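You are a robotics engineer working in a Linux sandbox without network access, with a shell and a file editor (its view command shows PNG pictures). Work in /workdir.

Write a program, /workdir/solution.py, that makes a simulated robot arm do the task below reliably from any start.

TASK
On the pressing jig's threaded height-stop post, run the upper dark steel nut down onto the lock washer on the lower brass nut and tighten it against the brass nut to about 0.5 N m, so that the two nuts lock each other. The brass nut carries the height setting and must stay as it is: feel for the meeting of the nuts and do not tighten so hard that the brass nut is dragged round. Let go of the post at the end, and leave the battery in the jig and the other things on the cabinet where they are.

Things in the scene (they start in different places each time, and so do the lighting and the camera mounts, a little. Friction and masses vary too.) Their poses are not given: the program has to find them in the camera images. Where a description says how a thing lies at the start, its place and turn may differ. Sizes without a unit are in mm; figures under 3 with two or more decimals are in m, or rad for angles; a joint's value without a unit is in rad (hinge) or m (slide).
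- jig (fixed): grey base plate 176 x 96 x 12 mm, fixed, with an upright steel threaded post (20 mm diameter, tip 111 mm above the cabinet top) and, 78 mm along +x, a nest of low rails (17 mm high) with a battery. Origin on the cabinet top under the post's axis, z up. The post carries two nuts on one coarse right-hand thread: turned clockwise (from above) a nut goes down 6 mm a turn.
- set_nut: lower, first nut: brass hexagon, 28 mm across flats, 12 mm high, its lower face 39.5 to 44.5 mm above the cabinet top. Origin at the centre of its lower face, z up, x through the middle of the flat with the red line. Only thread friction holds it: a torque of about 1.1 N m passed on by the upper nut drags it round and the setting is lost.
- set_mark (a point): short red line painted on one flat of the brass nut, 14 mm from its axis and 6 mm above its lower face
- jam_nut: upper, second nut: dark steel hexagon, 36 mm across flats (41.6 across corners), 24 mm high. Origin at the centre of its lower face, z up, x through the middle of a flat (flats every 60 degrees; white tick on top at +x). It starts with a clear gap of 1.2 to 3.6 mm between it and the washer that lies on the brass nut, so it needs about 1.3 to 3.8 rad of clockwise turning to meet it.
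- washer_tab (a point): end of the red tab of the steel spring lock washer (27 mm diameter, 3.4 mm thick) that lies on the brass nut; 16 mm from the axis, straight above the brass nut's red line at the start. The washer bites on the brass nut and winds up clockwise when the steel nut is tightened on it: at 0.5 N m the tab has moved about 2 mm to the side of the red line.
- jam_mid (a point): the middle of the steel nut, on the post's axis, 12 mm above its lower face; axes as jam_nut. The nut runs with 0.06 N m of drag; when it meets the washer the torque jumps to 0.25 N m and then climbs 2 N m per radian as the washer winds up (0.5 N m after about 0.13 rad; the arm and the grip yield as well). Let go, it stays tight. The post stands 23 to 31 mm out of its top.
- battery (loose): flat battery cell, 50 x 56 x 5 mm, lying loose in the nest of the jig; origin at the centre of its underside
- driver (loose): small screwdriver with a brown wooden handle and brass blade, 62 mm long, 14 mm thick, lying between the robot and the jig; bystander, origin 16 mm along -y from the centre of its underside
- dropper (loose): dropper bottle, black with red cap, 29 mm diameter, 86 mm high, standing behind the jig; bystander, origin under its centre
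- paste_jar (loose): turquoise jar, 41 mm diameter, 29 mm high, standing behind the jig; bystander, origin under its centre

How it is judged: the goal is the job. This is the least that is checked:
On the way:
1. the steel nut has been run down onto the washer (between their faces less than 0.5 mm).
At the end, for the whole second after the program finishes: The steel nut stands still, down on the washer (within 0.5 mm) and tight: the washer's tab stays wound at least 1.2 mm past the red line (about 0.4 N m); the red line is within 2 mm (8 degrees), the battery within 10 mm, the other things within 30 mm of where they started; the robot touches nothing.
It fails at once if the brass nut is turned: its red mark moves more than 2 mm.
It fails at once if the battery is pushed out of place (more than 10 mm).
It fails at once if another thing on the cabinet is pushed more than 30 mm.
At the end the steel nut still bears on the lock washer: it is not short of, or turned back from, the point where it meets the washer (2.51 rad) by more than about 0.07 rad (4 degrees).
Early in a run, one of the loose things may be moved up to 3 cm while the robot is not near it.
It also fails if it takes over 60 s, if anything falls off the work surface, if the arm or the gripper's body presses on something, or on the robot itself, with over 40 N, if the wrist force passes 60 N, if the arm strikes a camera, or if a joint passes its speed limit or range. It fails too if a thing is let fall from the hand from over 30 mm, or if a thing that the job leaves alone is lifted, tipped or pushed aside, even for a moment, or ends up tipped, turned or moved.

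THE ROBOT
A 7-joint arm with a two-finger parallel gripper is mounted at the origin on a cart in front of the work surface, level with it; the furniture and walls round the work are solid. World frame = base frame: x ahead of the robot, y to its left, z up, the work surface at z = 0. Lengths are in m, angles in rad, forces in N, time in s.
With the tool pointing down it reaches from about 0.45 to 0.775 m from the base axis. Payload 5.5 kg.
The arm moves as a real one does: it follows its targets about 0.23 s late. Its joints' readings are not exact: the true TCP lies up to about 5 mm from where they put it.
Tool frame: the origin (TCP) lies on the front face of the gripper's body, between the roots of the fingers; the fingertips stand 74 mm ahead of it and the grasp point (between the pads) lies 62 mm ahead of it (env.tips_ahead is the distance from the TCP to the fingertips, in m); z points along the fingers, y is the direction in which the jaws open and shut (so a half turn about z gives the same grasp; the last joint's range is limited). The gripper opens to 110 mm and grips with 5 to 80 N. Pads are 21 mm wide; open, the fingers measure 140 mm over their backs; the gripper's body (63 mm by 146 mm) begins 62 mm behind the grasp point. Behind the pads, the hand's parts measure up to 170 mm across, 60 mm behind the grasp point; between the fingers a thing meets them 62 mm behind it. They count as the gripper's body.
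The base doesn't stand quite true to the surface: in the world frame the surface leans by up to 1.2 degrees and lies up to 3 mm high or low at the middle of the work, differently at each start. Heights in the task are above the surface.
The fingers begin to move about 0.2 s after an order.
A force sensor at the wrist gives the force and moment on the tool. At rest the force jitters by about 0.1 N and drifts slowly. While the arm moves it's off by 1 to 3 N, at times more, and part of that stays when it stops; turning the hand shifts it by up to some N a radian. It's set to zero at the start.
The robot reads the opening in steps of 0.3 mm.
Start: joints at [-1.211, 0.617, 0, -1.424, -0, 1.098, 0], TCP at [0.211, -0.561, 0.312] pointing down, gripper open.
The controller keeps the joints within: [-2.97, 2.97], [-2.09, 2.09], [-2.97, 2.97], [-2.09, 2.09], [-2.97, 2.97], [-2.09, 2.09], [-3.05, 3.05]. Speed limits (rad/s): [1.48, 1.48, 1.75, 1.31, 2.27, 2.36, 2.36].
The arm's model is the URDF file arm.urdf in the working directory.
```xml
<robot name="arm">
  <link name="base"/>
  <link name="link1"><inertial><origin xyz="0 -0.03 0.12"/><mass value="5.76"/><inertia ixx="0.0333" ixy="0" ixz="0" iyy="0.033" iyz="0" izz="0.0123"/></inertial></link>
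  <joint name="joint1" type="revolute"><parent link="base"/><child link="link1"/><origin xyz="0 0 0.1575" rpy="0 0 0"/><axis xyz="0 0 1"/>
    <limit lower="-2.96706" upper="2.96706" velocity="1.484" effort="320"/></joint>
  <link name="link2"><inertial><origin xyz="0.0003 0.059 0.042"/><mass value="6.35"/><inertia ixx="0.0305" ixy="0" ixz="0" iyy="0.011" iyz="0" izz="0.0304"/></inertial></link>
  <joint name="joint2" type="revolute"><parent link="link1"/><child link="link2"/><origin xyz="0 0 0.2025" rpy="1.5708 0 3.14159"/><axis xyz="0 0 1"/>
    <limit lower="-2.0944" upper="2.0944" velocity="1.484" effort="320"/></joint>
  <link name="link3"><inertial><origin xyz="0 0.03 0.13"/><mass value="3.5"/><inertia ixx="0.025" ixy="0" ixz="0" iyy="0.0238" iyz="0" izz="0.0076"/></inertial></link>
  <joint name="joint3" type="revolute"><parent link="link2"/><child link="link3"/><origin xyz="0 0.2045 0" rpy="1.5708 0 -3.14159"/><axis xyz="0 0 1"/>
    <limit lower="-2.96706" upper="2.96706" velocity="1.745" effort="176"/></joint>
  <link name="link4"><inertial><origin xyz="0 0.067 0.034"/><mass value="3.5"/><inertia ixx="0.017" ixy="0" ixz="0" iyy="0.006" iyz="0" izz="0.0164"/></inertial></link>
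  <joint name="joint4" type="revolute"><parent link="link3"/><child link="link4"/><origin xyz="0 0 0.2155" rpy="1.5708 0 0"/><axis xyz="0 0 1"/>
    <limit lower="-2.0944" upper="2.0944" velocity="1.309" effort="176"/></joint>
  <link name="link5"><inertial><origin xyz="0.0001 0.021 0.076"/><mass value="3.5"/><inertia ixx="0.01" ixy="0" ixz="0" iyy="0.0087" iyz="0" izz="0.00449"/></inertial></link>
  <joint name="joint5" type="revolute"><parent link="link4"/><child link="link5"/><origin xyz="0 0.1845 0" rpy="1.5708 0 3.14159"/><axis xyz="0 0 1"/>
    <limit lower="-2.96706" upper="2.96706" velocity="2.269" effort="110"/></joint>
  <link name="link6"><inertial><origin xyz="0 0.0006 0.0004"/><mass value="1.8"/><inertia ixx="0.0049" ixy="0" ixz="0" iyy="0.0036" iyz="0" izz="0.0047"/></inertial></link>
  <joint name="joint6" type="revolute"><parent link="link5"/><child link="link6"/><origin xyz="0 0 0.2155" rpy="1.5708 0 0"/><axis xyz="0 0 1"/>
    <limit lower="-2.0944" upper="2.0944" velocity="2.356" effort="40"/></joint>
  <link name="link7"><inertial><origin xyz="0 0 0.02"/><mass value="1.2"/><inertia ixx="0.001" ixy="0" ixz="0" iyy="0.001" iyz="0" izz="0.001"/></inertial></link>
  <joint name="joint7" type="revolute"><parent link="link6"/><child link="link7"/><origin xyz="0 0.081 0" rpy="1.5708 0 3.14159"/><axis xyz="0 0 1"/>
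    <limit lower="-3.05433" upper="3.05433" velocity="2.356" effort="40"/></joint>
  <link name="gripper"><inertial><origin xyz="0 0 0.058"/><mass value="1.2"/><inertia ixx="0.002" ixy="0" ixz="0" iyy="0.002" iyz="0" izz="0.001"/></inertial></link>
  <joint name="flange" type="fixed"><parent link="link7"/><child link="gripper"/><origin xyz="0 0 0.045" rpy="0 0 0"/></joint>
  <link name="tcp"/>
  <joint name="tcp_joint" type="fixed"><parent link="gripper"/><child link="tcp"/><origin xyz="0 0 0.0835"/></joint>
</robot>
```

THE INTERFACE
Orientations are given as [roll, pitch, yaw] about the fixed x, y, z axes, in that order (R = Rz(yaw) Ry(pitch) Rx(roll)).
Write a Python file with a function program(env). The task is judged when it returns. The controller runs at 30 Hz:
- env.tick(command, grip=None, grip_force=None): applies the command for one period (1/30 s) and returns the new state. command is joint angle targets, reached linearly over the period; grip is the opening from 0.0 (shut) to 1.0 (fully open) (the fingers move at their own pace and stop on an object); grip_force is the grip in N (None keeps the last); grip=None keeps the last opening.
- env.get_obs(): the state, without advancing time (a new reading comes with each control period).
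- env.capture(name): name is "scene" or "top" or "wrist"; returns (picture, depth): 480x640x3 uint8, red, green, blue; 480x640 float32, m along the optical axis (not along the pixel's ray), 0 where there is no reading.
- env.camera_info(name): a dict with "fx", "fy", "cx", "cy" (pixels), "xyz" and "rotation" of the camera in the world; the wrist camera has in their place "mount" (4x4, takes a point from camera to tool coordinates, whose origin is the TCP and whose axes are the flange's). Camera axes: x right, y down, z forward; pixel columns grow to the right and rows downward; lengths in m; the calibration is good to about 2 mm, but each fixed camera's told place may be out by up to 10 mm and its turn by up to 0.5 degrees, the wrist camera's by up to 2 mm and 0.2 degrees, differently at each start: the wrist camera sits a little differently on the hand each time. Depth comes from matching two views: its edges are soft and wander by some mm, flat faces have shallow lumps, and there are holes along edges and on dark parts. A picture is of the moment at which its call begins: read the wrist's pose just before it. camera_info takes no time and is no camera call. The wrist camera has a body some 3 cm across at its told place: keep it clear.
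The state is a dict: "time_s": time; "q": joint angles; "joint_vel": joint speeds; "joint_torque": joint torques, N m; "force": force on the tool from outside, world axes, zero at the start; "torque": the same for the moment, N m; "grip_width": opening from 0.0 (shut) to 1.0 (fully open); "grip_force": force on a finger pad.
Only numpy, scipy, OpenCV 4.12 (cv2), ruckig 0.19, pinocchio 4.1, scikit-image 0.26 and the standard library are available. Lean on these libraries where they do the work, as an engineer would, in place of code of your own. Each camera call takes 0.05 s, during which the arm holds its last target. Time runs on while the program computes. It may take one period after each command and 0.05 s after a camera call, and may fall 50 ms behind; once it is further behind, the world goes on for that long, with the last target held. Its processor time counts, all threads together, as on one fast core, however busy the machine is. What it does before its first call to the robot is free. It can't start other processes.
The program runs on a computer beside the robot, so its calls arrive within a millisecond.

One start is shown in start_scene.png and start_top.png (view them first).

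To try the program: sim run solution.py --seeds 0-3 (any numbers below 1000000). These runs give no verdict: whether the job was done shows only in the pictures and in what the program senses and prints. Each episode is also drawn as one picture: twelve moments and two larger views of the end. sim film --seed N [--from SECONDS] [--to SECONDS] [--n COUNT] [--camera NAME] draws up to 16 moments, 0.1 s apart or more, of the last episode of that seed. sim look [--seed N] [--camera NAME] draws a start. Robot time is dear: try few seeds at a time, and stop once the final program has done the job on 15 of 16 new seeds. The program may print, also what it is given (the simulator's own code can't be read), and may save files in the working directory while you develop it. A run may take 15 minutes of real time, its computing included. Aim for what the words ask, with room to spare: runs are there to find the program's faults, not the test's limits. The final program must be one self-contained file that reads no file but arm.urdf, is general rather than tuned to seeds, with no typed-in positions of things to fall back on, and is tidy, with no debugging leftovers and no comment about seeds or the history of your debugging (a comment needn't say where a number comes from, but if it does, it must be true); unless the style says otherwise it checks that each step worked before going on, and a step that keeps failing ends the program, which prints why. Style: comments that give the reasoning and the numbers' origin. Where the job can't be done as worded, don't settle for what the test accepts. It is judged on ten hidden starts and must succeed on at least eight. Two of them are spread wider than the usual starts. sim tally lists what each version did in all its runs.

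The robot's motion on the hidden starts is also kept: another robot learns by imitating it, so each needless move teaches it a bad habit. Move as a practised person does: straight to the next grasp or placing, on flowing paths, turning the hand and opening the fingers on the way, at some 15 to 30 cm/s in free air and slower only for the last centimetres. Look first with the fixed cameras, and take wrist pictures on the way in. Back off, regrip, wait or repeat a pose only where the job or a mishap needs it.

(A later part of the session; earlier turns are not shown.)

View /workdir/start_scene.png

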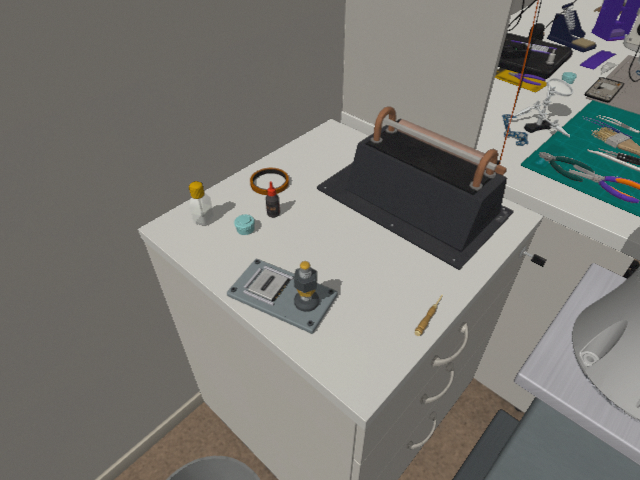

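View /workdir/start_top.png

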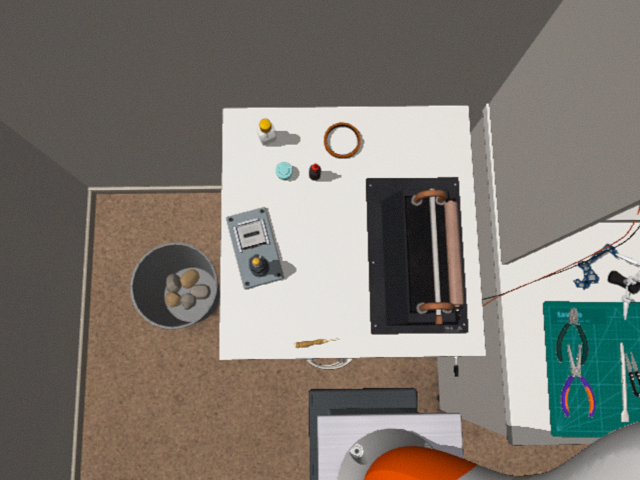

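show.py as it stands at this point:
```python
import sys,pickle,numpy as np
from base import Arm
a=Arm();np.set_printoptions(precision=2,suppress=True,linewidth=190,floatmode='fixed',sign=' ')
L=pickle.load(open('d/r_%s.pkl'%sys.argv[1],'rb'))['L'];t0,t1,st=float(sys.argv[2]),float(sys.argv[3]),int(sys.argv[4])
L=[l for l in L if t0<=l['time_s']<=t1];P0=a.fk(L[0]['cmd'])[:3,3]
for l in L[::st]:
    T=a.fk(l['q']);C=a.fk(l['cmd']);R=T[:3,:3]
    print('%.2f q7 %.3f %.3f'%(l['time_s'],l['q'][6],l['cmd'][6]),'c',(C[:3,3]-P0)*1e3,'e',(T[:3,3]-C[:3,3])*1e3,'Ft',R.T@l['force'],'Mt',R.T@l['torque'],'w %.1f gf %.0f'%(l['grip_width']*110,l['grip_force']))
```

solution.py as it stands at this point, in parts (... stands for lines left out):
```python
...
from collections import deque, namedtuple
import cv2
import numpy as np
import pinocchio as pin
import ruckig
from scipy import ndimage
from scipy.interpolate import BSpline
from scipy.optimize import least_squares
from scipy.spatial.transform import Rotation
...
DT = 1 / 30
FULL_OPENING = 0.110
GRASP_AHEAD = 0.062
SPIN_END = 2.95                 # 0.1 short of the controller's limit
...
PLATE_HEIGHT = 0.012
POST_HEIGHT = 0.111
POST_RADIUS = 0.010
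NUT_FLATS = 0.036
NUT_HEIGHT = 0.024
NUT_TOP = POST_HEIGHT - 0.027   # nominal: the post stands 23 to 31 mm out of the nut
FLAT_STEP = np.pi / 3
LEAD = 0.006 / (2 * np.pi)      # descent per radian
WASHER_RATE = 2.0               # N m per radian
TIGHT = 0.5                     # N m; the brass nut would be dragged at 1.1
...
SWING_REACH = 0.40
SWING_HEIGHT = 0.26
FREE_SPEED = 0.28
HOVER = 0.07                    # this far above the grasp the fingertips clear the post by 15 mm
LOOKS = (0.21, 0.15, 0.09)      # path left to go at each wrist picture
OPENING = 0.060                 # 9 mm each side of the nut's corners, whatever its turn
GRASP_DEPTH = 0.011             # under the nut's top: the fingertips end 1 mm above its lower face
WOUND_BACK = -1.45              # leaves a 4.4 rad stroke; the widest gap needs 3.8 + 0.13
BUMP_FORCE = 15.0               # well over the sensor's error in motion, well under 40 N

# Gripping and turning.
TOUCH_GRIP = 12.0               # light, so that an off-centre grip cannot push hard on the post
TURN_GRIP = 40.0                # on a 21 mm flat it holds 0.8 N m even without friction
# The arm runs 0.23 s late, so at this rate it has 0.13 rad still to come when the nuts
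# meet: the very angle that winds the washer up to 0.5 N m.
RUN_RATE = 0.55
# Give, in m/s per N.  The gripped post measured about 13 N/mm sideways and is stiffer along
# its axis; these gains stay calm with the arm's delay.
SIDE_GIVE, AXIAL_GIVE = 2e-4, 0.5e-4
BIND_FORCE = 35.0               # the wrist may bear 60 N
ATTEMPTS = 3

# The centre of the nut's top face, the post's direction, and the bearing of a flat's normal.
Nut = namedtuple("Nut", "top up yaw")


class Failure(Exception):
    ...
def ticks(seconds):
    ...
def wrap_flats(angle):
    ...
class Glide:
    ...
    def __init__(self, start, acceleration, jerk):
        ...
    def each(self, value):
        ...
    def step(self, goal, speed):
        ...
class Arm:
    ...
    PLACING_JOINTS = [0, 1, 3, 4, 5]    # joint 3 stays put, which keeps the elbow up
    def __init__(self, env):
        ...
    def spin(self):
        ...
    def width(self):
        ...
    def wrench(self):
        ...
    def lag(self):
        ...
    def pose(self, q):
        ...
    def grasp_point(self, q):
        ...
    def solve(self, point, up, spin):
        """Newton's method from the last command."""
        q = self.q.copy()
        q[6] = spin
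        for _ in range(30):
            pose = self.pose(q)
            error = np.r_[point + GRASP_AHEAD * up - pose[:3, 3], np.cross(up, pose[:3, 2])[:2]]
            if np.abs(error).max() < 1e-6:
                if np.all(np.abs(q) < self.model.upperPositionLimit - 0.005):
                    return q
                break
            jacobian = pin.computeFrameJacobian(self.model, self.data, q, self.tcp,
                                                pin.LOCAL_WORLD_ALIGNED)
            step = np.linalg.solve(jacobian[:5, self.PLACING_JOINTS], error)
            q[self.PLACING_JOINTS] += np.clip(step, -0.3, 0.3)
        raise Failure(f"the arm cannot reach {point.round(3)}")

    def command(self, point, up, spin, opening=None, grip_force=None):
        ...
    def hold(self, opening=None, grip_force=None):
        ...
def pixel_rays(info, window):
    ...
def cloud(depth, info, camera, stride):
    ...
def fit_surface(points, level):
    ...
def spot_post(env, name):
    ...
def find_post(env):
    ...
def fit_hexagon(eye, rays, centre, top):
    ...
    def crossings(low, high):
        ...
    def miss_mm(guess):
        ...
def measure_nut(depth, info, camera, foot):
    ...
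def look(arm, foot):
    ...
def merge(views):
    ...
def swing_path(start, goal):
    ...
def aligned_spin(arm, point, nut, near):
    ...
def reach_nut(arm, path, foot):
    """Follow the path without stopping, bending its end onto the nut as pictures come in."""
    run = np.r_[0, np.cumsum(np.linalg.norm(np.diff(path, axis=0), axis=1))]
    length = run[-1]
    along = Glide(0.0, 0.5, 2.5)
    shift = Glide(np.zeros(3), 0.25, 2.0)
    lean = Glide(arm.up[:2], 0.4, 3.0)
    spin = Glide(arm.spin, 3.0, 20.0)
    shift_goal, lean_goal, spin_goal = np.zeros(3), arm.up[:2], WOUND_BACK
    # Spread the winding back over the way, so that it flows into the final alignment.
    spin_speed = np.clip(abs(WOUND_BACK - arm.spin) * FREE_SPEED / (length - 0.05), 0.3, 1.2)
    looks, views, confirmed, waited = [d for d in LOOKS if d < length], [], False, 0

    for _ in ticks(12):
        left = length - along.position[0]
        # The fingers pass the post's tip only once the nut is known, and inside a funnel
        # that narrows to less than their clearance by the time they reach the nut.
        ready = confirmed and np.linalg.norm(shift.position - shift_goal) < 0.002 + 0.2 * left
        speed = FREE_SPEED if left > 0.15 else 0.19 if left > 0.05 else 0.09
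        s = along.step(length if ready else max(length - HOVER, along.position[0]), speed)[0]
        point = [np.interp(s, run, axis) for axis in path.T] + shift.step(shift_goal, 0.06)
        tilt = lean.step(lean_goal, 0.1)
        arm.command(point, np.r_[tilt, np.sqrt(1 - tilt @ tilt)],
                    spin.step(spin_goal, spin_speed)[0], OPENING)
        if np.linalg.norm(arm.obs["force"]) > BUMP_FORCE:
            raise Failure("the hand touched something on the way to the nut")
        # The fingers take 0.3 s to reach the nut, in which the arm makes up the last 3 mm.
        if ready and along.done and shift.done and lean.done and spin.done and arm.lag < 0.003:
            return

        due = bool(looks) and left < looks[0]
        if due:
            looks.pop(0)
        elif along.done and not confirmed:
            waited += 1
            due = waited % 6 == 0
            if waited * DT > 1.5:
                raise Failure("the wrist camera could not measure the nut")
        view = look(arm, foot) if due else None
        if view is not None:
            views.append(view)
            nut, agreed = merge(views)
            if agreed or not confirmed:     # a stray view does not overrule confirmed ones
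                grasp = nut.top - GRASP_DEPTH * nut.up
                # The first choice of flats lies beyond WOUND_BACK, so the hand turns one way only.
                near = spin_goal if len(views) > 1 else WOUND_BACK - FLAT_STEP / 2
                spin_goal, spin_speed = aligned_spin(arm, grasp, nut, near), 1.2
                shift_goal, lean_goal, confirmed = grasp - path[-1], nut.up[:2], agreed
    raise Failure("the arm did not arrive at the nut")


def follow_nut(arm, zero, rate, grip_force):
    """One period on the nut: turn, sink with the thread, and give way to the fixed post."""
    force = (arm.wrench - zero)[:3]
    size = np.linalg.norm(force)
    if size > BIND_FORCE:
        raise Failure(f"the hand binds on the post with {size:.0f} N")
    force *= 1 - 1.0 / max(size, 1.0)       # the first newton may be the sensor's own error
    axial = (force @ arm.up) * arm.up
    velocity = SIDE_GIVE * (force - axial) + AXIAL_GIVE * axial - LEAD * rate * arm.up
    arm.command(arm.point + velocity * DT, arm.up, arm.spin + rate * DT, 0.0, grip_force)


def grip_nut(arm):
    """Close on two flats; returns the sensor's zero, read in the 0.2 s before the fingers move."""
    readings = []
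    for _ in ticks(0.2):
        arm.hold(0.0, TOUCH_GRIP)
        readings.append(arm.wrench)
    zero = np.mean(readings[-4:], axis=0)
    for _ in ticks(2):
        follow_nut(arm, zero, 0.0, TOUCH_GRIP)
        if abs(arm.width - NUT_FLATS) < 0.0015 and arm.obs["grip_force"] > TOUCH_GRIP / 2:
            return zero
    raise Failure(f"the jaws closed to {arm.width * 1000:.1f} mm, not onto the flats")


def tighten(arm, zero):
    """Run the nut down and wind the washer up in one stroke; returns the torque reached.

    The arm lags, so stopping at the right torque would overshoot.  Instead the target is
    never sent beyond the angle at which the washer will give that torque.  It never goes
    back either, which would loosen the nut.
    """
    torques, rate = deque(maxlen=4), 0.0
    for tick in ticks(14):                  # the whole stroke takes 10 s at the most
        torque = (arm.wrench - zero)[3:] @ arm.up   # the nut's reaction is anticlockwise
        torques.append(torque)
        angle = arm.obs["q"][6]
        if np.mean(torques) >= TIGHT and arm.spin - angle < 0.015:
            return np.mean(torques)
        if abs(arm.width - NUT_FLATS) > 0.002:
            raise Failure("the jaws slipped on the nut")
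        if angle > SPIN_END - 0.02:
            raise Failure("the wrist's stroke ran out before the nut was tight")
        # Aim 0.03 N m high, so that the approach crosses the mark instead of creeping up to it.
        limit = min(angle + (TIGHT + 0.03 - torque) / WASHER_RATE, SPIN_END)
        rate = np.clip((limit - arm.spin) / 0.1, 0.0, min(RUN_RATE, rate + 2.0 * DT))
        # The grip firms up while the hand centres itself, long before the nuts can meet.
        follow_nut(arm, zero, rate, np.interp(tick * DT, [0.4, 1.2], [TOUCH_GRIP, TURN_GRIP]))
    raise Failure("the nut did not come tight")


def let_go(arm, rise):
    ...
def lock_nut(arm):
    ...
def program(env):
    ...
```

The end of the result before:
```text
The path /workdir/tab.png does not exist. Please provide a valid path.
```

```bash
cd /workdir; python - <<'E'
import pickle,numpy as np,solution as S
L=pickle.load(open('d/r_0.2698.pkl','rb'))['L']
F=np.array([np.linalg.norm(l['force']) for l in L]);print([(round(L[i]['time_s'],2),round(F[i])) for i in np.flatnonzero(F>12)])
D=pickle.load(open('d/r_0.2677.pkl','rb'));M=D['pics'][-1][3]['mount']
class E:
    def get_obs(s):return D['L'][-1]
for ang in (.5,.6,.72):
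    a=S.Arm(E());tgt=a.point-a.up*.086;u0=a.up
    a.q=a.solve(a.point,u0,1.57);side=-a.pose(a.q)[:3,0];u1=u0*np.cos(ang)+side*np.sin(ang);p1=a.point.copy();print(side)
    try:
        for _ in range(4):
            q=a.solve(p1,u1,1.57);C=a.pose(q)@M;p1=p1+tgt-(C[:3,3]+.2*C[:3,2])
        print(ang,q.round(2),p1,C[:3,3])
    except Exception as e:print(ang,e)
E
python show.py 0.2698 18.8 21.5 2
```

```text
[(6.57, 33), (6.6, 17), (6.63, 17), (6.67, 17), (6.7, 17), (6.73, 17), (6.77, 16), (6.8, 15), (6.83, 14), (6.87, 13), (19.67, 31), (19.7, 27), (19.73, 23), (19.77, 23), (19.8, 23), (19.83, 22), (19.87, 22), (19.9, 20), (19.93, 19), (19.97, 18), (20.0, 17), (20.03, 16), (20.07, 14), (20.1, 13)]
[ 4.07906039e-01 -9.13023781e-01  4.88453947e-04]
0.5 the arm cannot reach [0.489 0.208 0.121]
[ 4.07906039e-01 -9.13023781e-01  4.88453947e-04]
0.6 the arm cannot reach [0.487 0.217 0.138]
[ 4.07906039e-01 -9.13023781e-01  4.88453947e-04]
0.72 the arm cannot reach [0.487 0.217 0.138]
18.80 q7 -1.492 -1.755 c [ 0.00  0.00  0.00] e [  0.24   0.08  27.20] Ft [ 0.28 -1.12 -0.51] Mt [-0.00  0.07  0.03] w 60.0 gf 0
18.87 q7 -1.572 -1.835 c [ 0.00  0.00 -5.82] e [  0.21   0.09  24.73] Ft [-1.00  0.46  0.04] Mt [ 0.01  0.05  0.02] w 60.0 gf 0
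18.93 q7 -1.652 -1.909 c [ 0.00  0.00 -9.42] e [  0.17   0.08  20.49] Ft [-0.63 -0.25  0.85] Mt [-0.02  0.05  0.01] w 60.0 gf 0
19.00 q7 -1.730 -1.972 c [ -0.00  -0.00 -11.11] e [  0.11   0.05  15.34] Ft [-0.24 -0.69  1.70] Mt [-0.01  0.05  0.02] w 60.0 gf 0
19.07 q7 -1.806 -2.023 c [ -0.00  -0.00 -11.61] e [  0.06   0.03  10.43] Ft [-0.50  0.06  0.45] Mt [-0.02  0.05  0.03] w 60.0 gf 0
19.13 q7 -1.875 -2.059 c [ -0.00  -0.00 -11.64] e [ 0.02  0.01  6.56] Ft [ 0.16 -0.19  0.63] Mt [-0.01  0.03  0.01] w 60.0 gf 0
19.20 q7 -1.935 -2.083 c [ -0.00  -0.00 -11.64] e [-0.00 -0.00  3.97] Ft [ 0.78 -0.51  0.45] Mt [-0.02  0.02  0.01] w 60.0 gf 0
19.27 q7 -1.985 -2.094 c [ -0.00  -0.00 -11.64] e [-0.01 -0.01  2.37] Ft [ 1.62 -0.13 -0.35] Mt [-0.02  0.05  0.01] w 60.0 gf 0
19.33 q7 -2.023 -2.096 c [ -0.00  -0.00 -11.64] e [-0.01 -0.01  1.40] Ft [ 0.74  0.43  0.40] Mt [-0.02  0.06  0.02] w 60.0 gf 0
19.40 q7 -2.051 -2.097 c [ -0.00  -0.00 -11.64] e [-0.01 -0.00  0.82] Ft [ 0.48  0.26 -0.60] Mt [-0.01  0.06  0.01] w 60.0 gf 0
19.47 q7 -2.069 -2.097 c [ -0.00  -0.00 -11.64] e [-0.01 -0.00  0.48] Ft [ 0.65 -0.03 -0.05] Mt [-0.04  0.07  0.03] w 60.0 gf 0
19.53 q7 -2.080 -2.097 c [ -0.00  -0.00 -11.64] e [-0.00 -0.00  0.27] Ft [ 1.23  0.28  0.14] Mt [-0.03  0.07  0.02] w 60.0 gf 0
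19.60 q7 -2.087 -2.097 c [ -0.00  -0.00 -11.64] e [-0.00  0.00  0.16] Ft [ 0.96 -0.01 -0.25] Mt [-0.02  0.06  0.03] w 55.3 gf 0
19.67 q7 -2.091 -2.097 c [ -0.00  -0.00 -11.64] e [-0.20 -0.20  0.05] Ft [-3.39 29.05 -9.50] Mt [-5.20 -0.25 -0.10] w 37.8 gf 12
19.73 q7 -2.093 -2.094 c [ -0.22  -0.25 -11.61] e [-0.36 -0.77 -0.14] Ft [ -1.95  18.82 -13.84] Mt [-3.93 -0.54 -0.03] w 36.0 gf 12
19.80 q7 -2.094 -2.083 c [ -0.38  -0.44 -11.58] e [-0.23 -0.61 -0.16] Ft [ -1.33  18.65 -13.50] Mt [-3.88 -0.43  0.01] w 36.0 gf 12
19.87 q7 -2.092 -2.063 c [ -0.53  -0.62 -11.56] e [-0.10 -0.51 -0.16] Ft [ -1.00  17.64 -12.51] Mt [-3.63 -0.32 -0.07] w 36.0 gf 12
19.93 q7 -2.086 -2.034 c [ -0.67  -0.78 -11.56] e [-0.03 -0.40 -0.15] Ft [  0.38  16.23 -10.65] Mt [-3.31 -0.16 -0.22] w 36.0 gf 12
20.00 q7 -2.073 -2.008 c [ -0.78  -0.94 -11.56] e [ 0.05 -0.31 -0.14] Ft [ 1.93 14.25 -8.83] Mt [-2.86  0.23 -0.37] w 36.0 gf 12
20.07 q7 -2.056 -2.008 c [ -0.86  -1.10 -11.53] e [ 0.14 -0.28 -0.14] Ft [ 2.67 12.39 -6.34] Mt [-2.41  0.45 -0.47] w 36.0 gf 12
20.13 q7 -2.040 -2.008 c [ -0.93  -1.23 -11.52] e [ 0.16 -0.23 -0.14] Ft [ 3.30 10.03 -5.02] Mt [-2.01  0.51 -0.49] w 36.0 gf 12
20.20 q7 -2.028 -2.008 c [ -0.97  -1.34 -11.51] e [ 0.14 -0.18 -0.13] Ft [ 3.28  8.23 -3.81] Mt [-1.66  0.56 -0.53] w 36.0 gf 14
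20.27 q7 -2.020 -2.008 c [ -1.00  -1.43 -11.50] e [ 0.12 -0.15 -0.12] Ft [ 3.55  6.81 -2.60] Mt [-1.37  0.57 -0.55] w 36.0 gf 17
20.33 q7 -2.016 -2.008 c [ -1.00  -1.43 -11.50] e [ 0.08 -0.20 -0.11] Ft [ 3.54  5.52 -1.38] Mt [-1.11  0.57 -0.55] w 36.0 gf 17
20.40 q7 -2.013 -2.008 c [ -1.00  -1.43 -11.50] e [ 0.06 -0.24 -0.10] Ft [ 3.50  4.51 -0.73] Mt [-0.93  0.58 -0.56] w 36.0 gf 17
20.47 q7 -2.011 -2.008 c [ -1.00  -1.43 -11.50] e [ 0.04 -0.27 -0.10] Ft [ 3.35  3.95 -0.35] Mt [-0.81  0.59 -0.56] w 36.0 gf 17
20.53 q7 -2.010 -2.008 c [ -1.00  -1.43 -11.50] e [ 0.05 -0.03 -0.03] Ft [ 0.62  0.06 -0.22] Mt [-0.02  0.04  0.01] w 49.6 gf 0
20.60 q7 -2.009 -2.008 c [ -1.01  -1.43 -11.30] e [ 0.02  0.04 -0.20] Ft [ 0.76  0.03 -0.12] Mt [-0.02  0.05  0.02] w 57.4 gf 0
20.67 q7 -2.009 -2.008 c [-1.02 -1.47 -9.92] e [ 0.01  0.06 -1.55] Ft [ 0.78  0.32  0.13] Mt [-0.03  0.05  0.02] w 59.5 gf 0
20.73 q7 -2.008 -2.008 c [-1.05 -1.56 -6.25] e [ 0.02  0.13 -4.93] Ft [ 0.98  0.45  0.39] Mt [-0.02  0.06  0.02] w 59.7 gf 0
20.80 q7 -2.008 -2.008 c [-1.10 -1.71  0.08] e [  0.04   0.24 -10.26] Ft [ 0.39  0.74  0.91] Mt [-0.04  0.04  0.01] w 60.0 gf 0
20.87 q7 -2.008 -2.008 c [-1.17 -1.93  8.94] e [  0.07   0.39 -16.78] Ft [ 1.05 -0.24  0.31] Mt [-0.02  0.05  0.02] w 60.0 gf 0
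20.93 q7 -2.008 -2.008 c [-1.25 -2.20 19.43] e [  0.12   0.55 -23.14] Ft [ 1.24  0.12  0.63] Mt [-0.04  0.05  0.02] w 60.0 gf 0
21.00 q7 -2.008 -2.008 c [-1.34 -2.47 30.35] e [  0.20   0.69 -27.99] Ft [ 1.17  0.38  0.62] Mt [-0.03  0.05  0.02] w 60.0 gf 0
21.07 q7 -2.008 -2.008 c [-1.42 -2.72 40.53] e [  0.29   0.79 -30.40] Ft [ 0.56 -0.32 -0.72] Mt [-0.02  0.05  0.03] w 60.0 gf 0
21.13 q7 -2.008 -2.008 c [-1.49 -2.92 48.79] e [  0.37   0.82 -29.82] Ft [ 1.75 -0.15 -0.21] Mt [-0.03  0.05  0.03] w 60.0 gf 0
21.20 q7 -2.008 -2.008 c [-1.53 -3.06 54.43] e [  0.42   0.77 -26.35] Ft [ 1.50 -0.03 -2.30] Mt [-0.02  0.04  0.02] w 60.0 gf 0
21.27 q7 -2.008 -2.008 c [-1.56 -3.14 57.43] e [  0.42   0.65 -20.86] Ft [ 0.64 -1.04 -2.01] Mt [-0.02  0.05  0.03] w 60.0 gf 0
21.33 q7 -2.008 -2.008 c [-1.56 -3.16 58.39] e [  0.37   0.50 -14.70] Ft [ 1.28 -1.98 -2.21] Mt [-0.03  0.05  0.01] w 60.0 gf 0
21.40 q7 -2.008 -2.008 c [-1.56 -3.16 58.47] e [ 0.30  0.35 -9.40] Ft [ 1.06 -1.15 -1.56] Mt [-0.03  0.04  0.01] w 60.0 gf 0
21.47 q7 -2.008 -2.008 c [-1.56 -3.16 58.47] e [ 0.22  0.24 -5.75] Ft [ 1.25 -0.03 -0.65] Mt [-0.01  0.06  0.03] w 60.0 gf 0
```

```bash
cd /workdir; python - <<'E'
s=open('solution.py').read()
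def rep(a,b):
    global s
    assert s.count(a)==1,a
    s=s.replace(a,b)
rep("def follow_nut(arm, zero, rate, grip_force):","def follow_nut(arm, zero, rate, opening, grip_force):")
rep("arm.spin + rate * DT, 0.0, grip_force)","arm.spin + rate * DT, opening, grip_force)")
rep("follow_nut(arm, zero, rate, np.interp","follow_nut(arm, zero, rate, 0.0, np.interp")
a=s.index("def grip_nut");b=s.index("def tighten")
s=s[:a]+'''def grip_nut(arm):
    """Close on two flats; returns the sensor's zero, read in the 0.2 s before the fingers move.

    The hand may be 3 mm off centre, so the last 6 mm of the opening close slowly: the first
    finger to arrive must not strike the nut.
    """
    readings, zero = [], None
    for tick in ticks(2.5):
        opening = max(NUT_FLATS + 0.008 - CLOSING_SPEED * tick * DT, 0.0)
        if tick in ticks(0.2):
            arm.hold(opening, TOUCH_GRIP)
            readings.append(arm.wrench)
            zero = np.mean(readings[-4:], axis=0)
            continue
        follow_nut(arm, zero, 0.0, opening, TOUCH_GRIP)
        if abs(arm.width - NUT_FLATS) < 0.001 and arm.obs["grip_force"] > TOUCH_GRIP / 2:
            return zero
    raise Failure(f"the jaws closed to {arm.width * 1000:.1f} mm, not onto the flats")


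'''.replace("last 6 mm","last 8 mm")+s[b:]
rep("TURN_GRIP = 40.0 ","CLOSING_SPEED = 0.04\nTURN_GRIP = 40.0 ")
rep("CLOSING_SPEED = 0.04\n","");rep("TOUCH_GRIP = 12.0 ","CLOSING_SPEED = 0.04            # a fraction of the fingers' own pace\nTOUCH_GRIP = 12.0 ")
rep("BIND_FORCE = 35.0 ","BIND_FORCE = 40.0 ")
rep('''"""Newton's method from the last command."""''','''"""Newton's method from the last command, for a hand that points nearly straight down."""''')
rep("        # The fingers take 0.3 s to reach the nut, in which","        # The fingers take over 0.3 s to reach the nut, in which")
open('solution.py','w').write(s)
t=open('tab.py').read()
t=t.replace("    sm=lambda","""    def solve(point,up,spin):
        q=arm.q.copy();q[6]=spin
        def r(x):
            q[arm.PLACING_JOINTS]=x;T=arm.pose(q);return np.r_[point+GRASP_AHEAD*up-T[:3,3],T[:3,2]+up]
        r(least_squares(r,q[arm.PLACING_JOINTS],method='lm').x);assert np.abs(q[:6]).max()<2.08,q;return q
    arm.solve=solve
    sm=lambda""")
open('tab.py','w').write(t)
E
cat solution.py tab.py wrap.py > dev_tab.py; sim run dev_tab.py --seeds 3;  cat solution.py wrap.py > dev.py; sim run dev.py --seeds 5; python show.py 0.2698 5.2 6.8 1
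```

View /workdir/tab.png

```text
seed 3: ran (18.23 s, 0.05 s of it while the program computed)
  peaks (forces smoothed over 0.04 s; joint_speed as a share of its limit): {'wrist_N': 5.28, 'joint_speed': 0.46}
  printed:
    Nut turned 2.93 rad, tightened to 0.50 N m and let go.
    log 0.2677
seed 3 drawn, picture: /workdir/pics/film_19_3.png
1 run
seed 5: ran (13.0 s)
  peaks (forces smoothed over 0.04 s; joint_speed as a share of its limit): {'wrist_N': 15.18, 'joint_speed': 0.46}
  printed:
    Nut turned 2.28 rad, tightened to 0.50 N m and let go.
    log 0.2698
seed 5 drawn, picture: /workdir/pics/film_20_5.png
1 run
5.20 q7 -2.247 -2.259 c [ 0.00  0.00  0.00] e [ 0.00  0.00  3.89] Ft [ 0.84  0.14  0.07] Mt [-0.02  0.02  0.00] w 60.0 gf 0
5.23 q7 -2.250 -2.259 c [ 0.00  0.00  0.00] e [-0.00 -0.00  3.00] Ft [ 0.69  0.21 -0.09] Mt [-0.02  0.02  0.00] w 60.0 gf 0
5.27 q7 -2.252 -2.259 c [ 0.00  0.00  0.00] e [-0.00 -0.01  2.31] Ft [ 0.66  0.15 -0.01] Mt [-0.02  0.04  0.02] w 60.0 gf 0
5.30 q7 -2.254 -2.259 c [ 0.00  0.00  0.00] e [-0.00 -0.01  1.77] Ft [ 1.05  0.37  0.53] Mt [-0.03  0.04  0.01] w 60.0 gf 0
5.33 q7 -2.255 -2.259 c [ 0.00  0.00  0.00] e [-0.00 -0.01  1.36] Ft [ 0.89 -0.00  0.50] Mt [-0.03  0.05  0.02] w 60.0 gf 0
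5.37 q7 -2.256 -2.259 c [ 0.00  0.00  0.00] e [-0.00 -0.00  1.04] Ft [ 0.78  0.17  0.24] Mt [-0.03  0.05  0.02] w 60.0 gf 0
5.40 q7 -2.257 -2.259 c [ 0.00  0.00  0.00] e [-0.00 -0.01  0.79] Ft [ 0.86  0.04  0.38] Mt [-0.03  0.05  0.03] w 60.0 gf 0
5.43 q7 -2.257 -2.259 c [ 0.00  0.00  0.00] e [-0.01 -0.00  0.60] Ft [ 0.88  0.24  0.27] Mt [-0.03  0.06  0.02] w 60.0 gf 0
5.47 q7 -2.258 -2.259 c [ 0.00  0.00  0.00] e [-0.00 -0.00  0.46] Ft [ 0.88  0.11  0.44] Mt [-0.05  0.06  0.02] w 60.0 gf 0
5.50 q7 -2.258 -2.259 c [ 0.00  0.00  0.00] e [-0.00 -0.00  0.35] Ft [ 0.92  0.23  0.18] Mt [-0.05  0.06  0.03] w 55.3 gf 0
5.53 q7 -2.258 -2.259 c [ 0.00  0.00  0.00] e [-0.00 -0.00  0.26] Ft [ 1.06  0.34  0.30] Mt [-0.04  0.07  0.03] w 48.8 gf 0
5.57 q7 -2.259 -2.259 c [ 0.00  0.00  0.00] e [-0.00 -0.00  0.20] Ft [ 1.17  0.46  0.16] Mt [-0.05  0.08  0.02] w 45.1 gf 0
5.60 q7 -2.259 -2.259 c [ 0.00  0.00  0.00] e [-0.00 -0.00  0.15] Ft [ 1.20  0.32  0.32] Mt [-0.06  0.07  0.02] w 42.5 gf 0
5.63 q7 -2.259 -2.259 c [ 0.00  0.00  0.00] e [-0.00  0.00  0.11] Ft [ 0.96  0.49  0.23] Mt [-0.05  0.08  0.02] w 40.7 gf 0
5.67 q7 -2.259 -2.259 c [ 0.00  0.00  0.00] e [-0.00 -0.00  0.09] Ft [ 1.03  0.48  0.26] Mt [-0.05  0.07  0.03] w 38.9 gf 0
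5.70 q7 -2.259 -2.259 c [ 0.00  0.00  0.00] e [-0.07 -0.18  0.04] Ft [ 1.91 10.41 -4.86] Mt [-2.07  0.19  0.09] w 37.6 gf 5
5.73 q7 -2.259 -2.259 c [-0.02 -0.06  0.01] e [-0.14 -0.52 -0.02] Ft [ 1.13 15.04 -8.83] Mt [-3.08  0.07  0.11] w 36.3 gf 7
5.77 q7 -2.259 -2.257 c [-0.06 -0.15  0.02] e [-0.13 -0.68 -0.05] Ft [-0.38 12.87 -9.35] Mt [-2.56 -0.21  0.11] w 35.7 gf 12
5.80 q7 -2.259 -2.253 c [-0.09 -0.22  0.02] e [-0.09 -0.59 -0.04] Ft [ 0.09 13.04 -8.67] Mt [-2.66 -0.13  0.09] w 35.7 gf 12
5.83 q7 -2.259 -2.246 c [-0.13 -0.29  0.03] e [-0.06 -0.54 -0.05] Ft [ 0.13 13.00 -8.68] Mt [-2.62 -0.11  0.09] w 35.7 gf 12
5.87 q7 -2.258 -2.237 c [-0.17 -0.36  0.03] e [-0.02 -0.50 -0.05] Ft [ 0.26 12.74 -8.62] Mt [-2.56 -0.09  0.06] w 35.7 gf 12
5.90 q7 -2.256 -2.226 c [-0.20 -0.43  0.04] e [ 0.01 -0.46 -0.05] Ft [ 0.40 12.38 -8.31] Mt [-2.51 -0.03 -0.01] w 35.7 gf 12
5.93 q7 -2.253 -2.213 c [-0.24 -0.50  0.03] e [ 0.04 -0.42 -0.05] Ft [ 0.42 11.97 -7.84] Mt [-2.42  0.01 -0.03] w 35.7 gf 12
5.97 q7 -2.249 -2.197 c [-0.27 -0.56  0.03] e [ 0.06 -0.37 -0.04] Ft [ 0.60 11.58 -7.40] Mt [-2.30  0.06 -0.04] w 35.7 gf 12
6.00 q7 -2.244 -2.179 c [-0.30 -0.63  0.02] e [ 0.07 -0.33 -0.03] Ft [ 1.24 10.76 -6.70] Mt [-2.17  0.09 -0.03] w 35.7 gf 12
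6.03 q7 -2.236 -2.161 c [-0.33 -0.69  0.01] e [ 0.08 -0.30 -0.02] Ft [ 1.25  9.95 -5.93] Mt [-2.02  0.13 -0.04] w 35.7 gf 12
6.07 q7 -2.227 -2.143 c [-0.35 -0.74  0.01] e [ 0.08 -0.25 -0.02] Ft [ 1.86  9.36 -5.56] Mt [-1.88  0.18 -0.03] w 35.7 gf 12
6.10 q7 -2.217 -2.124 c [-0.37 -0.80 -0.00] e [ 0.09 -0.22 -0.01] Ft [ 1.26  8.45 -4.73] Mt [-1.75  0.20 -0.05] w 35.7 gf 12
6.13 q7 -2.204 -2.106 c [-0.39 -0.84 -0.02] e [ 0.10 -0.20 -0.00] Ft [ 1.68  7.61 -3.95] Mt [-1.58  0.23 -0.05] w 35.7 gf 12
6.17 q7 -2.191 -2.088 c [-0.40 -0.88 -0.03] e [ 0.10 -0.17  0.01] Ft [ 1.88  6.89 -3.68] Mt [-1.44  0.27 -0.06] w 35.7 gf 12
6.20 q7 -2.177 -2.069 c [-0.42 -0.92 -0.04] e [ 0.10 -0.15  0.02] Ft [ 1.64  6.83 -3.00] Mt [-1.28  0.30 -0.05] w 35.7 gf 13
6.23 q7 -2.161 -2.051 c [-0.43 -0.96 -0.05] e [ 0.10 -0.13  0.02] Ft [ 1.54  5.76 -2.30] Mt [-1.12  0.33 -0.05] w 35.7 gf 14
6.27 q7 -2.145 -2.033 c [-0.44 -0.99 -0.07] e [ 0.10 -0.11  0.02] Ft [ 1.50  4.29 -1.04] Mt [-1.00  0.36 -0.05] w 35.7 gf 15
6.30 q7 -2.129 -2.014 c [-0.45 -1.01 -0.09] e [ 0.10 -0.10  0.03] Ft [ 1.52  4.51 -0.79] Mt [-0.85  0.37 -0.05] w 35.7 gf 17
6.33 q7 -2.112 -1.996 c [-0.46 -1.03 -0.10] e [ 0.10 -0.09  0.04] Ft [ 1.93  3.68 -0.59] Mt [-0.71  0.37 -0.04] w 35.7 gf 18
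6.37 q7 -2.095 -1.978 c [-0.47 -1.05 -0.12] e [ 0.10 -0.08  0.04] Ft [ 2.59  2.55  0.03] Mt [-0.58  0.41 -0.05] w 35.7 gf 19
6.40 q7 -2.077 -1.959 c [-0.46 -1.06 -0.14] e [ 0.09 -0.07  0.05] Ft [ 2.23  2.24  0.47] Mt [-0.45  0.40 -0.05] w 35.7 gf 20
6.43 q7 -2.060 -1.941 c [-0.47 -1.07 -0.15] e [ 0.09 -0.07  0.05] Ft [ 2.41  1.53  0.83] Mt [-0.34  0.39 -0.06] w 35.7 gf 21
6.47 q7 -2.042 -1.923 c [-0.46 -1.08 -0.17] e [ 0.09 -0.06  0.06] Ft [ 2.88  1.24  1.21] Mt [-0.25  0.41 -0.05] w 35.7 gf 22
6.50 q7 -2.024 -1.904 c [-0.46 -1.09 -0.19] e [ 0.08 -0.06  0.06] Ft [ 3.54  0.45  1.38] Mt [-0.14  0.43 -0.04] w 35.7 gf 24
6.53 q7 -2.006 -1.886 c [-0.45 -1.09 -0.21] e [ 0.07 -0.05  0.07] Ft [ 2.79  0.05  2.29] Mt [-0.06  0.43 -0.03] w 35.7 gf 25
6.57 q7 -1.988 -1.868 c [-0.45 -1.10 -0.23] e [ 0.07 -0.04  0.07] Ft [ 2.97  0.15  1.71] Mt [-0.00  0.40 -0.05] w 35.7 gf 26
6.60 q7 -1.970 -1.849 c [-0.44 -1.10 -0.25] e [ 0.07 -0.03  0.08] Ft [ 2.27 -0.61  2.20] Mt [ 0.05  0.42 -0.04] w 35.7 gf 27
6.63 q7 -1.951 -1.831 c [-0.43 -1.11 -0.27] e [ 0.07 -0.03  0.08] Ft [ 2.60 -1.03  2.06] Mt [ 0.12  0.41 -0.03] w 35.7 gf 28
6.67 q7 -1.933 -1.813 c [-0.43 -1.11 -0.29] e [ 0.06 -0.02  0.08] Ft [ 3.00 -1.92  1.53] Mt [ 0.20  0.41 -0.04] w 35.7 gf 29
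6.70 q7 -1.915 -1.794 c [-0.41 -1.11 -0.31] e [ 0.06 -0.02  0.09] Ft [ 1.89 -1.47  1.09] Mt [ 0.26  0.39 -0.04] w 35.7 gf 31
6.73 q7 -1.897 -1.776 c [-0.41 -1.11 -0.32] e [ 0.06 -0.02  0.09] Ft [ 2.33 -0.78  1.56] Mt [ 0.29  0.37 -0.05] w 35.7 gf 32
6.77 q7 -1.878 -1.758 c [-0.40 -1.11 -0.34] e [ 0.06 -0.01  0.09] Ft [ 1.94 -0.66  2.52] Mt [ 0.37  0.34 -0.05] w 35.7 gf 33
6.80 q7 -1.860 -1.739 c [-0.40 -1.11 -0.36] e [ 0.07 -0.00  0.09] Ft [ 2.24 -1.44  2.74] Mt [ 0.39  0.34 -0.04] w 35.7 gf 34
```

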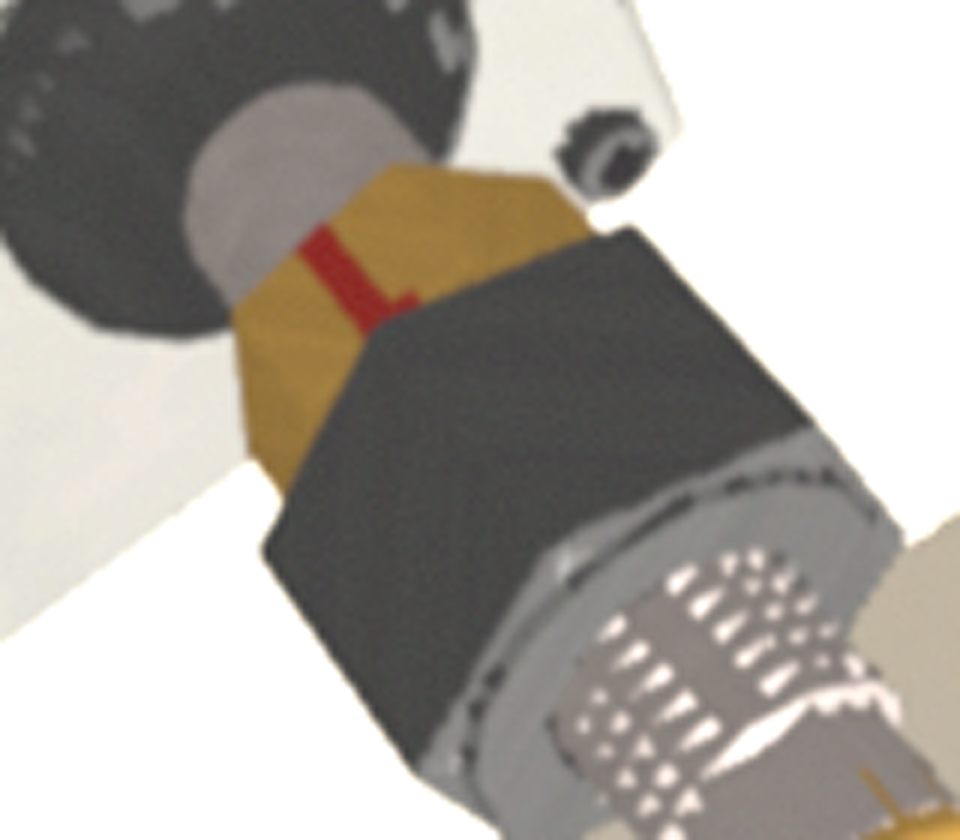

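```bash
cd /workdir; sim run solution.py --seeds 100-107 | grep -v drawn
```

```text
seed 100: ran (10.93 s)
  peaks (forces smoothed over 0.04 s; joint_speed as a share of its limit): {'wrist_N': 4.23, 'joint_speed': 0.46}
  printed:
    Nut turned 1.48 rad, tightened to 0.50 N m and let go.
seed 101: ran (12.17 s)
  peaks (forces smoothed over 0.04 s; joint_speed as a share of its limit): {'wrist_N': 3.53, 'joint_speed': 0.46}
  printed:
    Nut turned 1.91 rad, tightened to 0.50 N m and let go.
seed 102: ran (15.0 s)
  peaks (forces smoothed over 0.04 s; joint_speed as a share of its limit): {'wrist_N': 9.28, 'joint_speed': 0.46}
  printed:
    Nut turned 3.64 rad, tightened to 0.50 N m and let go.
seed 103: ran (13.13 s)
  peaks (forces smoothed over 0.04 s; joint_speed as a share of its limit): {'wrist_N': 3.79, 'joint_speed': 0.49}
  printed:
    Nut turned 2.72 rad, tightened to 0.50 N m and let go.
seed 104: ran (15.47 s)
  peaks (forces smoothed over 0.04 s; joint_speed as a share of its limit): {'wrist_N': 4.74, 'joint_speed': 0.46}
  printed:
    Nut turned 3.75 rad, tightened to 0.50 N m and let go.
seed 105: ran (13.17 s)
  peaks (forces smoothed over 0.04 s; joint_speed as a share of its limit): {'wrist_N': 22.56, 'joint_speed': 0.46}
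  printed:
    Nut turned 2.51 rad, tightened to 0.51 N m and let go.
seed 106: ran (12.8 s)
  peaks (forces smoothed over 0.04 s; joint_speed as a share of its limit): {'wrist_N': 6.15, 'joint_speed': 0.46}
  printed:
    Nut turned 2.34 rad, tightened to 0.50 N m and let go.
seed 107: ran (14.33 s)
  peaks (forces smoothed over 0.04 s; joint_speed as a share of its limit): {'wrist_N': 6.09, 'joint_speed': 0.47}
  printed:
    Nut turned 3.32 rad, tightened to 0.54 N m and let go.
8 run
```

```bash
cd /workdir; sim run solution.py --seeds 108-115 | grep -v drawn; sim tally; ls pics | tail -20; python - <<'E'
import cv2,glob,numpy as np
ims=[cv2.resize(cv2.imread(glob.glob('pics/film_*_%d.png'%s)[0])[675:],None,fx=.4,fy=.4,interpolation=3) for s in range(100,116)]
cv2.imwrite('a.png',np.vstack([np.hstack(ims[i:i+4]) for i in range(0,16,4)]))
import shutil;shutil.copy(glob.glob('pics/film_*_105.png')[0],'b.png')
E
```

View /workdir/a.png

View /workdir/b.png

```text
seed 108: ran (13.27 s)
  peaks (forces smoothed over 0.04 s; joint_speed as a share of its limit): {'wrist_N': 7.18, 'joint_speed': 0.48}
  printed:
    Nut turned 2.59 rad, tightened to 0.50 N m and let go.
seed 109: ran (11.5 s)
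  peaks (forces smoothed over 0.04 s; joint_speed as a share of its limit): {'wrist_N': 23.14, 'joint_speed': 0.46}
  printed:
    Nut turned 1.44 rad, tightened to 0.50 N m and let go.
seed 110: ran (13.5 s)
  peaks (forces smoothed over 0.04 s; joint_speed as a share of its limit): {'wrist_N': 3.81, 'joint_speed': 0.48}
  printed:
    Nut turned 2.61 rad, tightened to 0.50 N m and let go.
seed 111: ran (14.1 s)
  peaks (forces smoothed over 0.04 s; joint_speed as a share of its limit): {'wrist_N': 5.8, 'joint_speed': 0.47}
  printed:
    Nut turned 3.08 rad, tightened to 0.50 N m and let go.
seed 112: ran (15.43 s)
  peaks (forces smoothed over 0.04 s; joint_speed as a share of its limit): {'wrist_N': 15.09, 'joint_speed': 0.46}
  printed:
    Nut turned 3.81 rad, tightened to 0.50 N m and let go.
seed 113: ran (12.97 s)
  peaks (forces smoothed over 0.04 s; joint_speed as a share of its limit): {'wrist_N': 15.16, 'joint_speed': 0.46}
  printed:
    Nut turned 2.66 rad, tightened to 0.52 N m and let go.
seed 114: ran (14.8 s)
  peaks (forces smoothed over 0.04 s; joint_speed as a share of its limit): {'wrist_N': 4.58, 'joint_speed': 0.46}
  printed:
    Nut turned 3.52 rad, tightened to 0.51 N m and let go.
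seed 115: ran (14.83 s)
  peaks (forces smoothed over 0.04 s; joint_speed as a share of its limit): {'wrist_N': 6.55, 'joint_speed': 0.47}
  printed:
    Nut turned 3.55 rad, tightened to 0.50 N m and let go.
8 run
version 1, grab.py: 6 runs, on seeds 0-5; peak wrist force 0 N, highest fall 0 mm, largest shift of a thing to be left alone 0 mm
version 2, e1.py: 4 runs, on seeds 0-3; peak wrist force 2 N, highest fall 0 mm, largest shift of a thing to be left alone 0 mm
version 3, e2.py: 2 runs, on seeds 1-2; peak wrist force 12 N, highest fall 0 mm, largest shift of a thing to be left alone 0 mm
version 4, dev.py: 4 runs, on seeds 0,3-5; peak wrist force 17 N, highest fall 0 mm, largest shift of a thing to be left alone 0 mm
version 5, dev_tab.py: 1 runs, on seeds 3; peak wrist force 7 N, highest fall 0 mm, largest shift of a thing to be left alone 0 mm
version 6, dev_inj.py: 1 runs, on seeds 5; peak wrist force 23 N, highest fall 0 mm, largest shift of a thing to be left alone 0 mm
version 7, dev_tab.py: 1 runs, on seeds 3; peak wrist force 5 N, highest fall 0 mm, largest shift of a thing to be left alone 0 mm
version 8, dev.py: 1 runs, on seeds 5; peak wrist force 15 N, highest fall 0 mm, largest shift of a thing to be left alone 0 mm
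version 9, solution.py as it stands: 16 runs, on seeds 100-115; peak wrist force 23 N, highest fall 0 mm, largest shift of a thing to be left alone 0 mm
film_17_3.png
film_18_5.png
film_19_3.png
film_20_5.png
film_28_100.png
film_28_101.png
film_28_102.png
film_28_103.png
film_28_104.png
film_28_105.png
film_28_106.png
film_28_107.png
film_36_108.png
film_36_109.png
film_36_110.png
film_36_111.png
film_36_112.png
film_36_113.png
film_36_114.png
film_36_115.png
```

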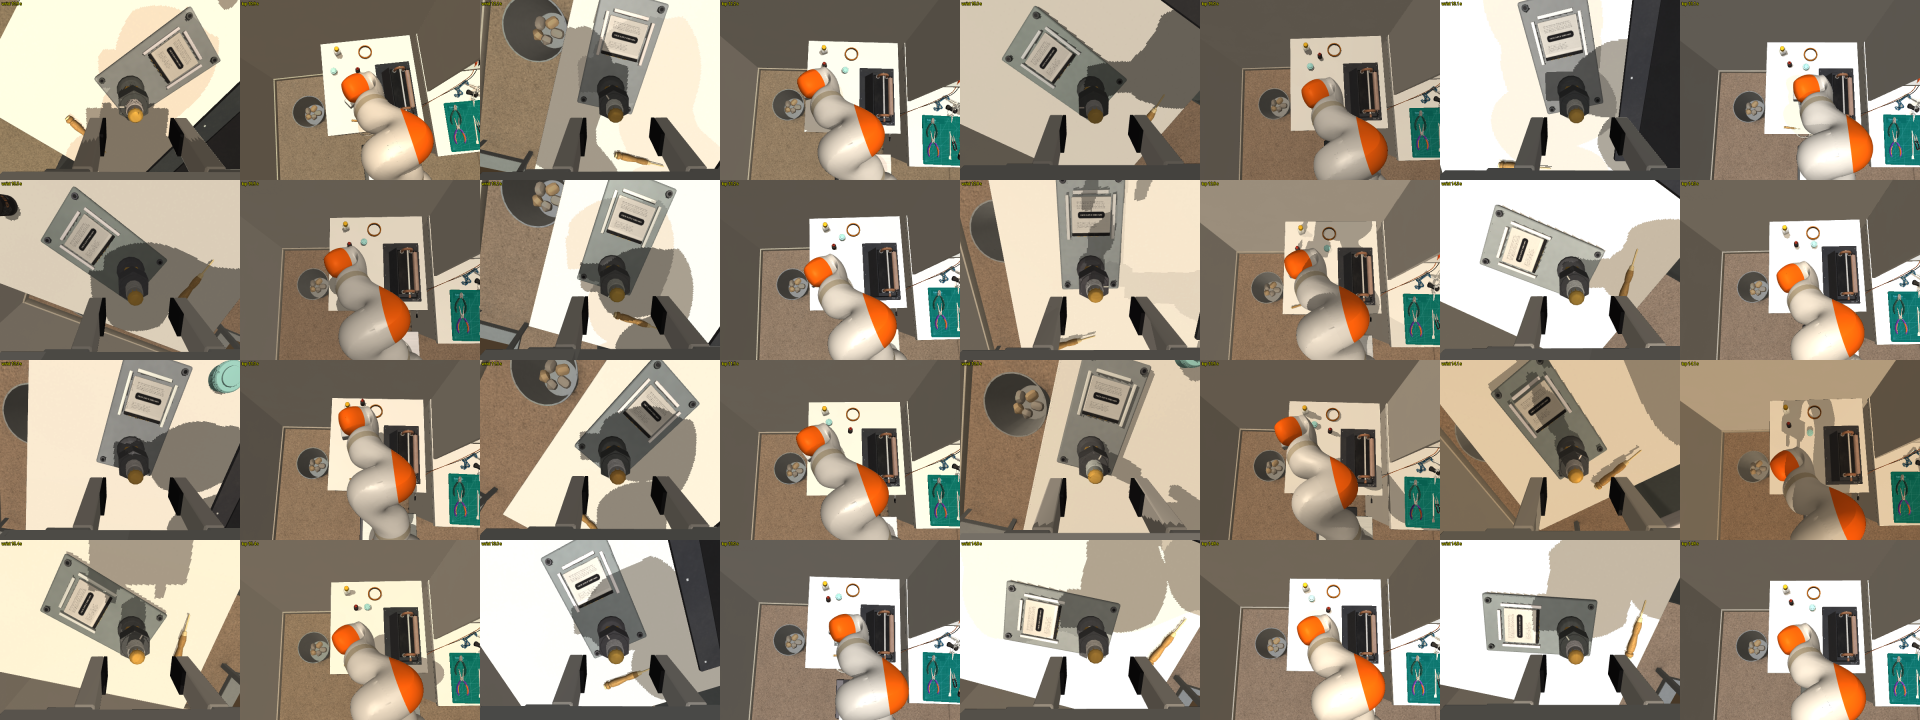

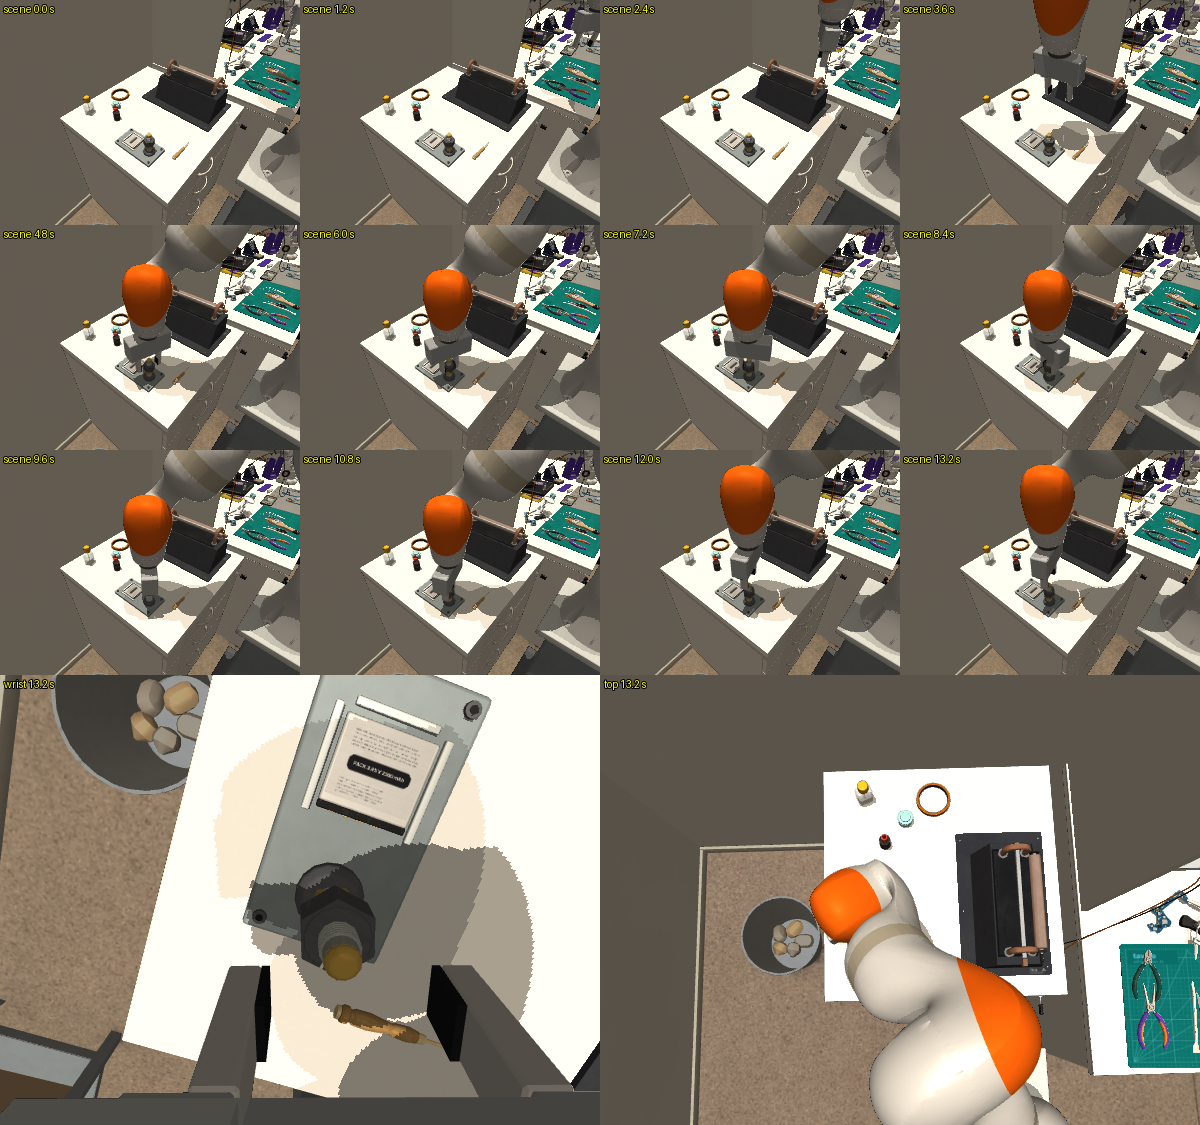

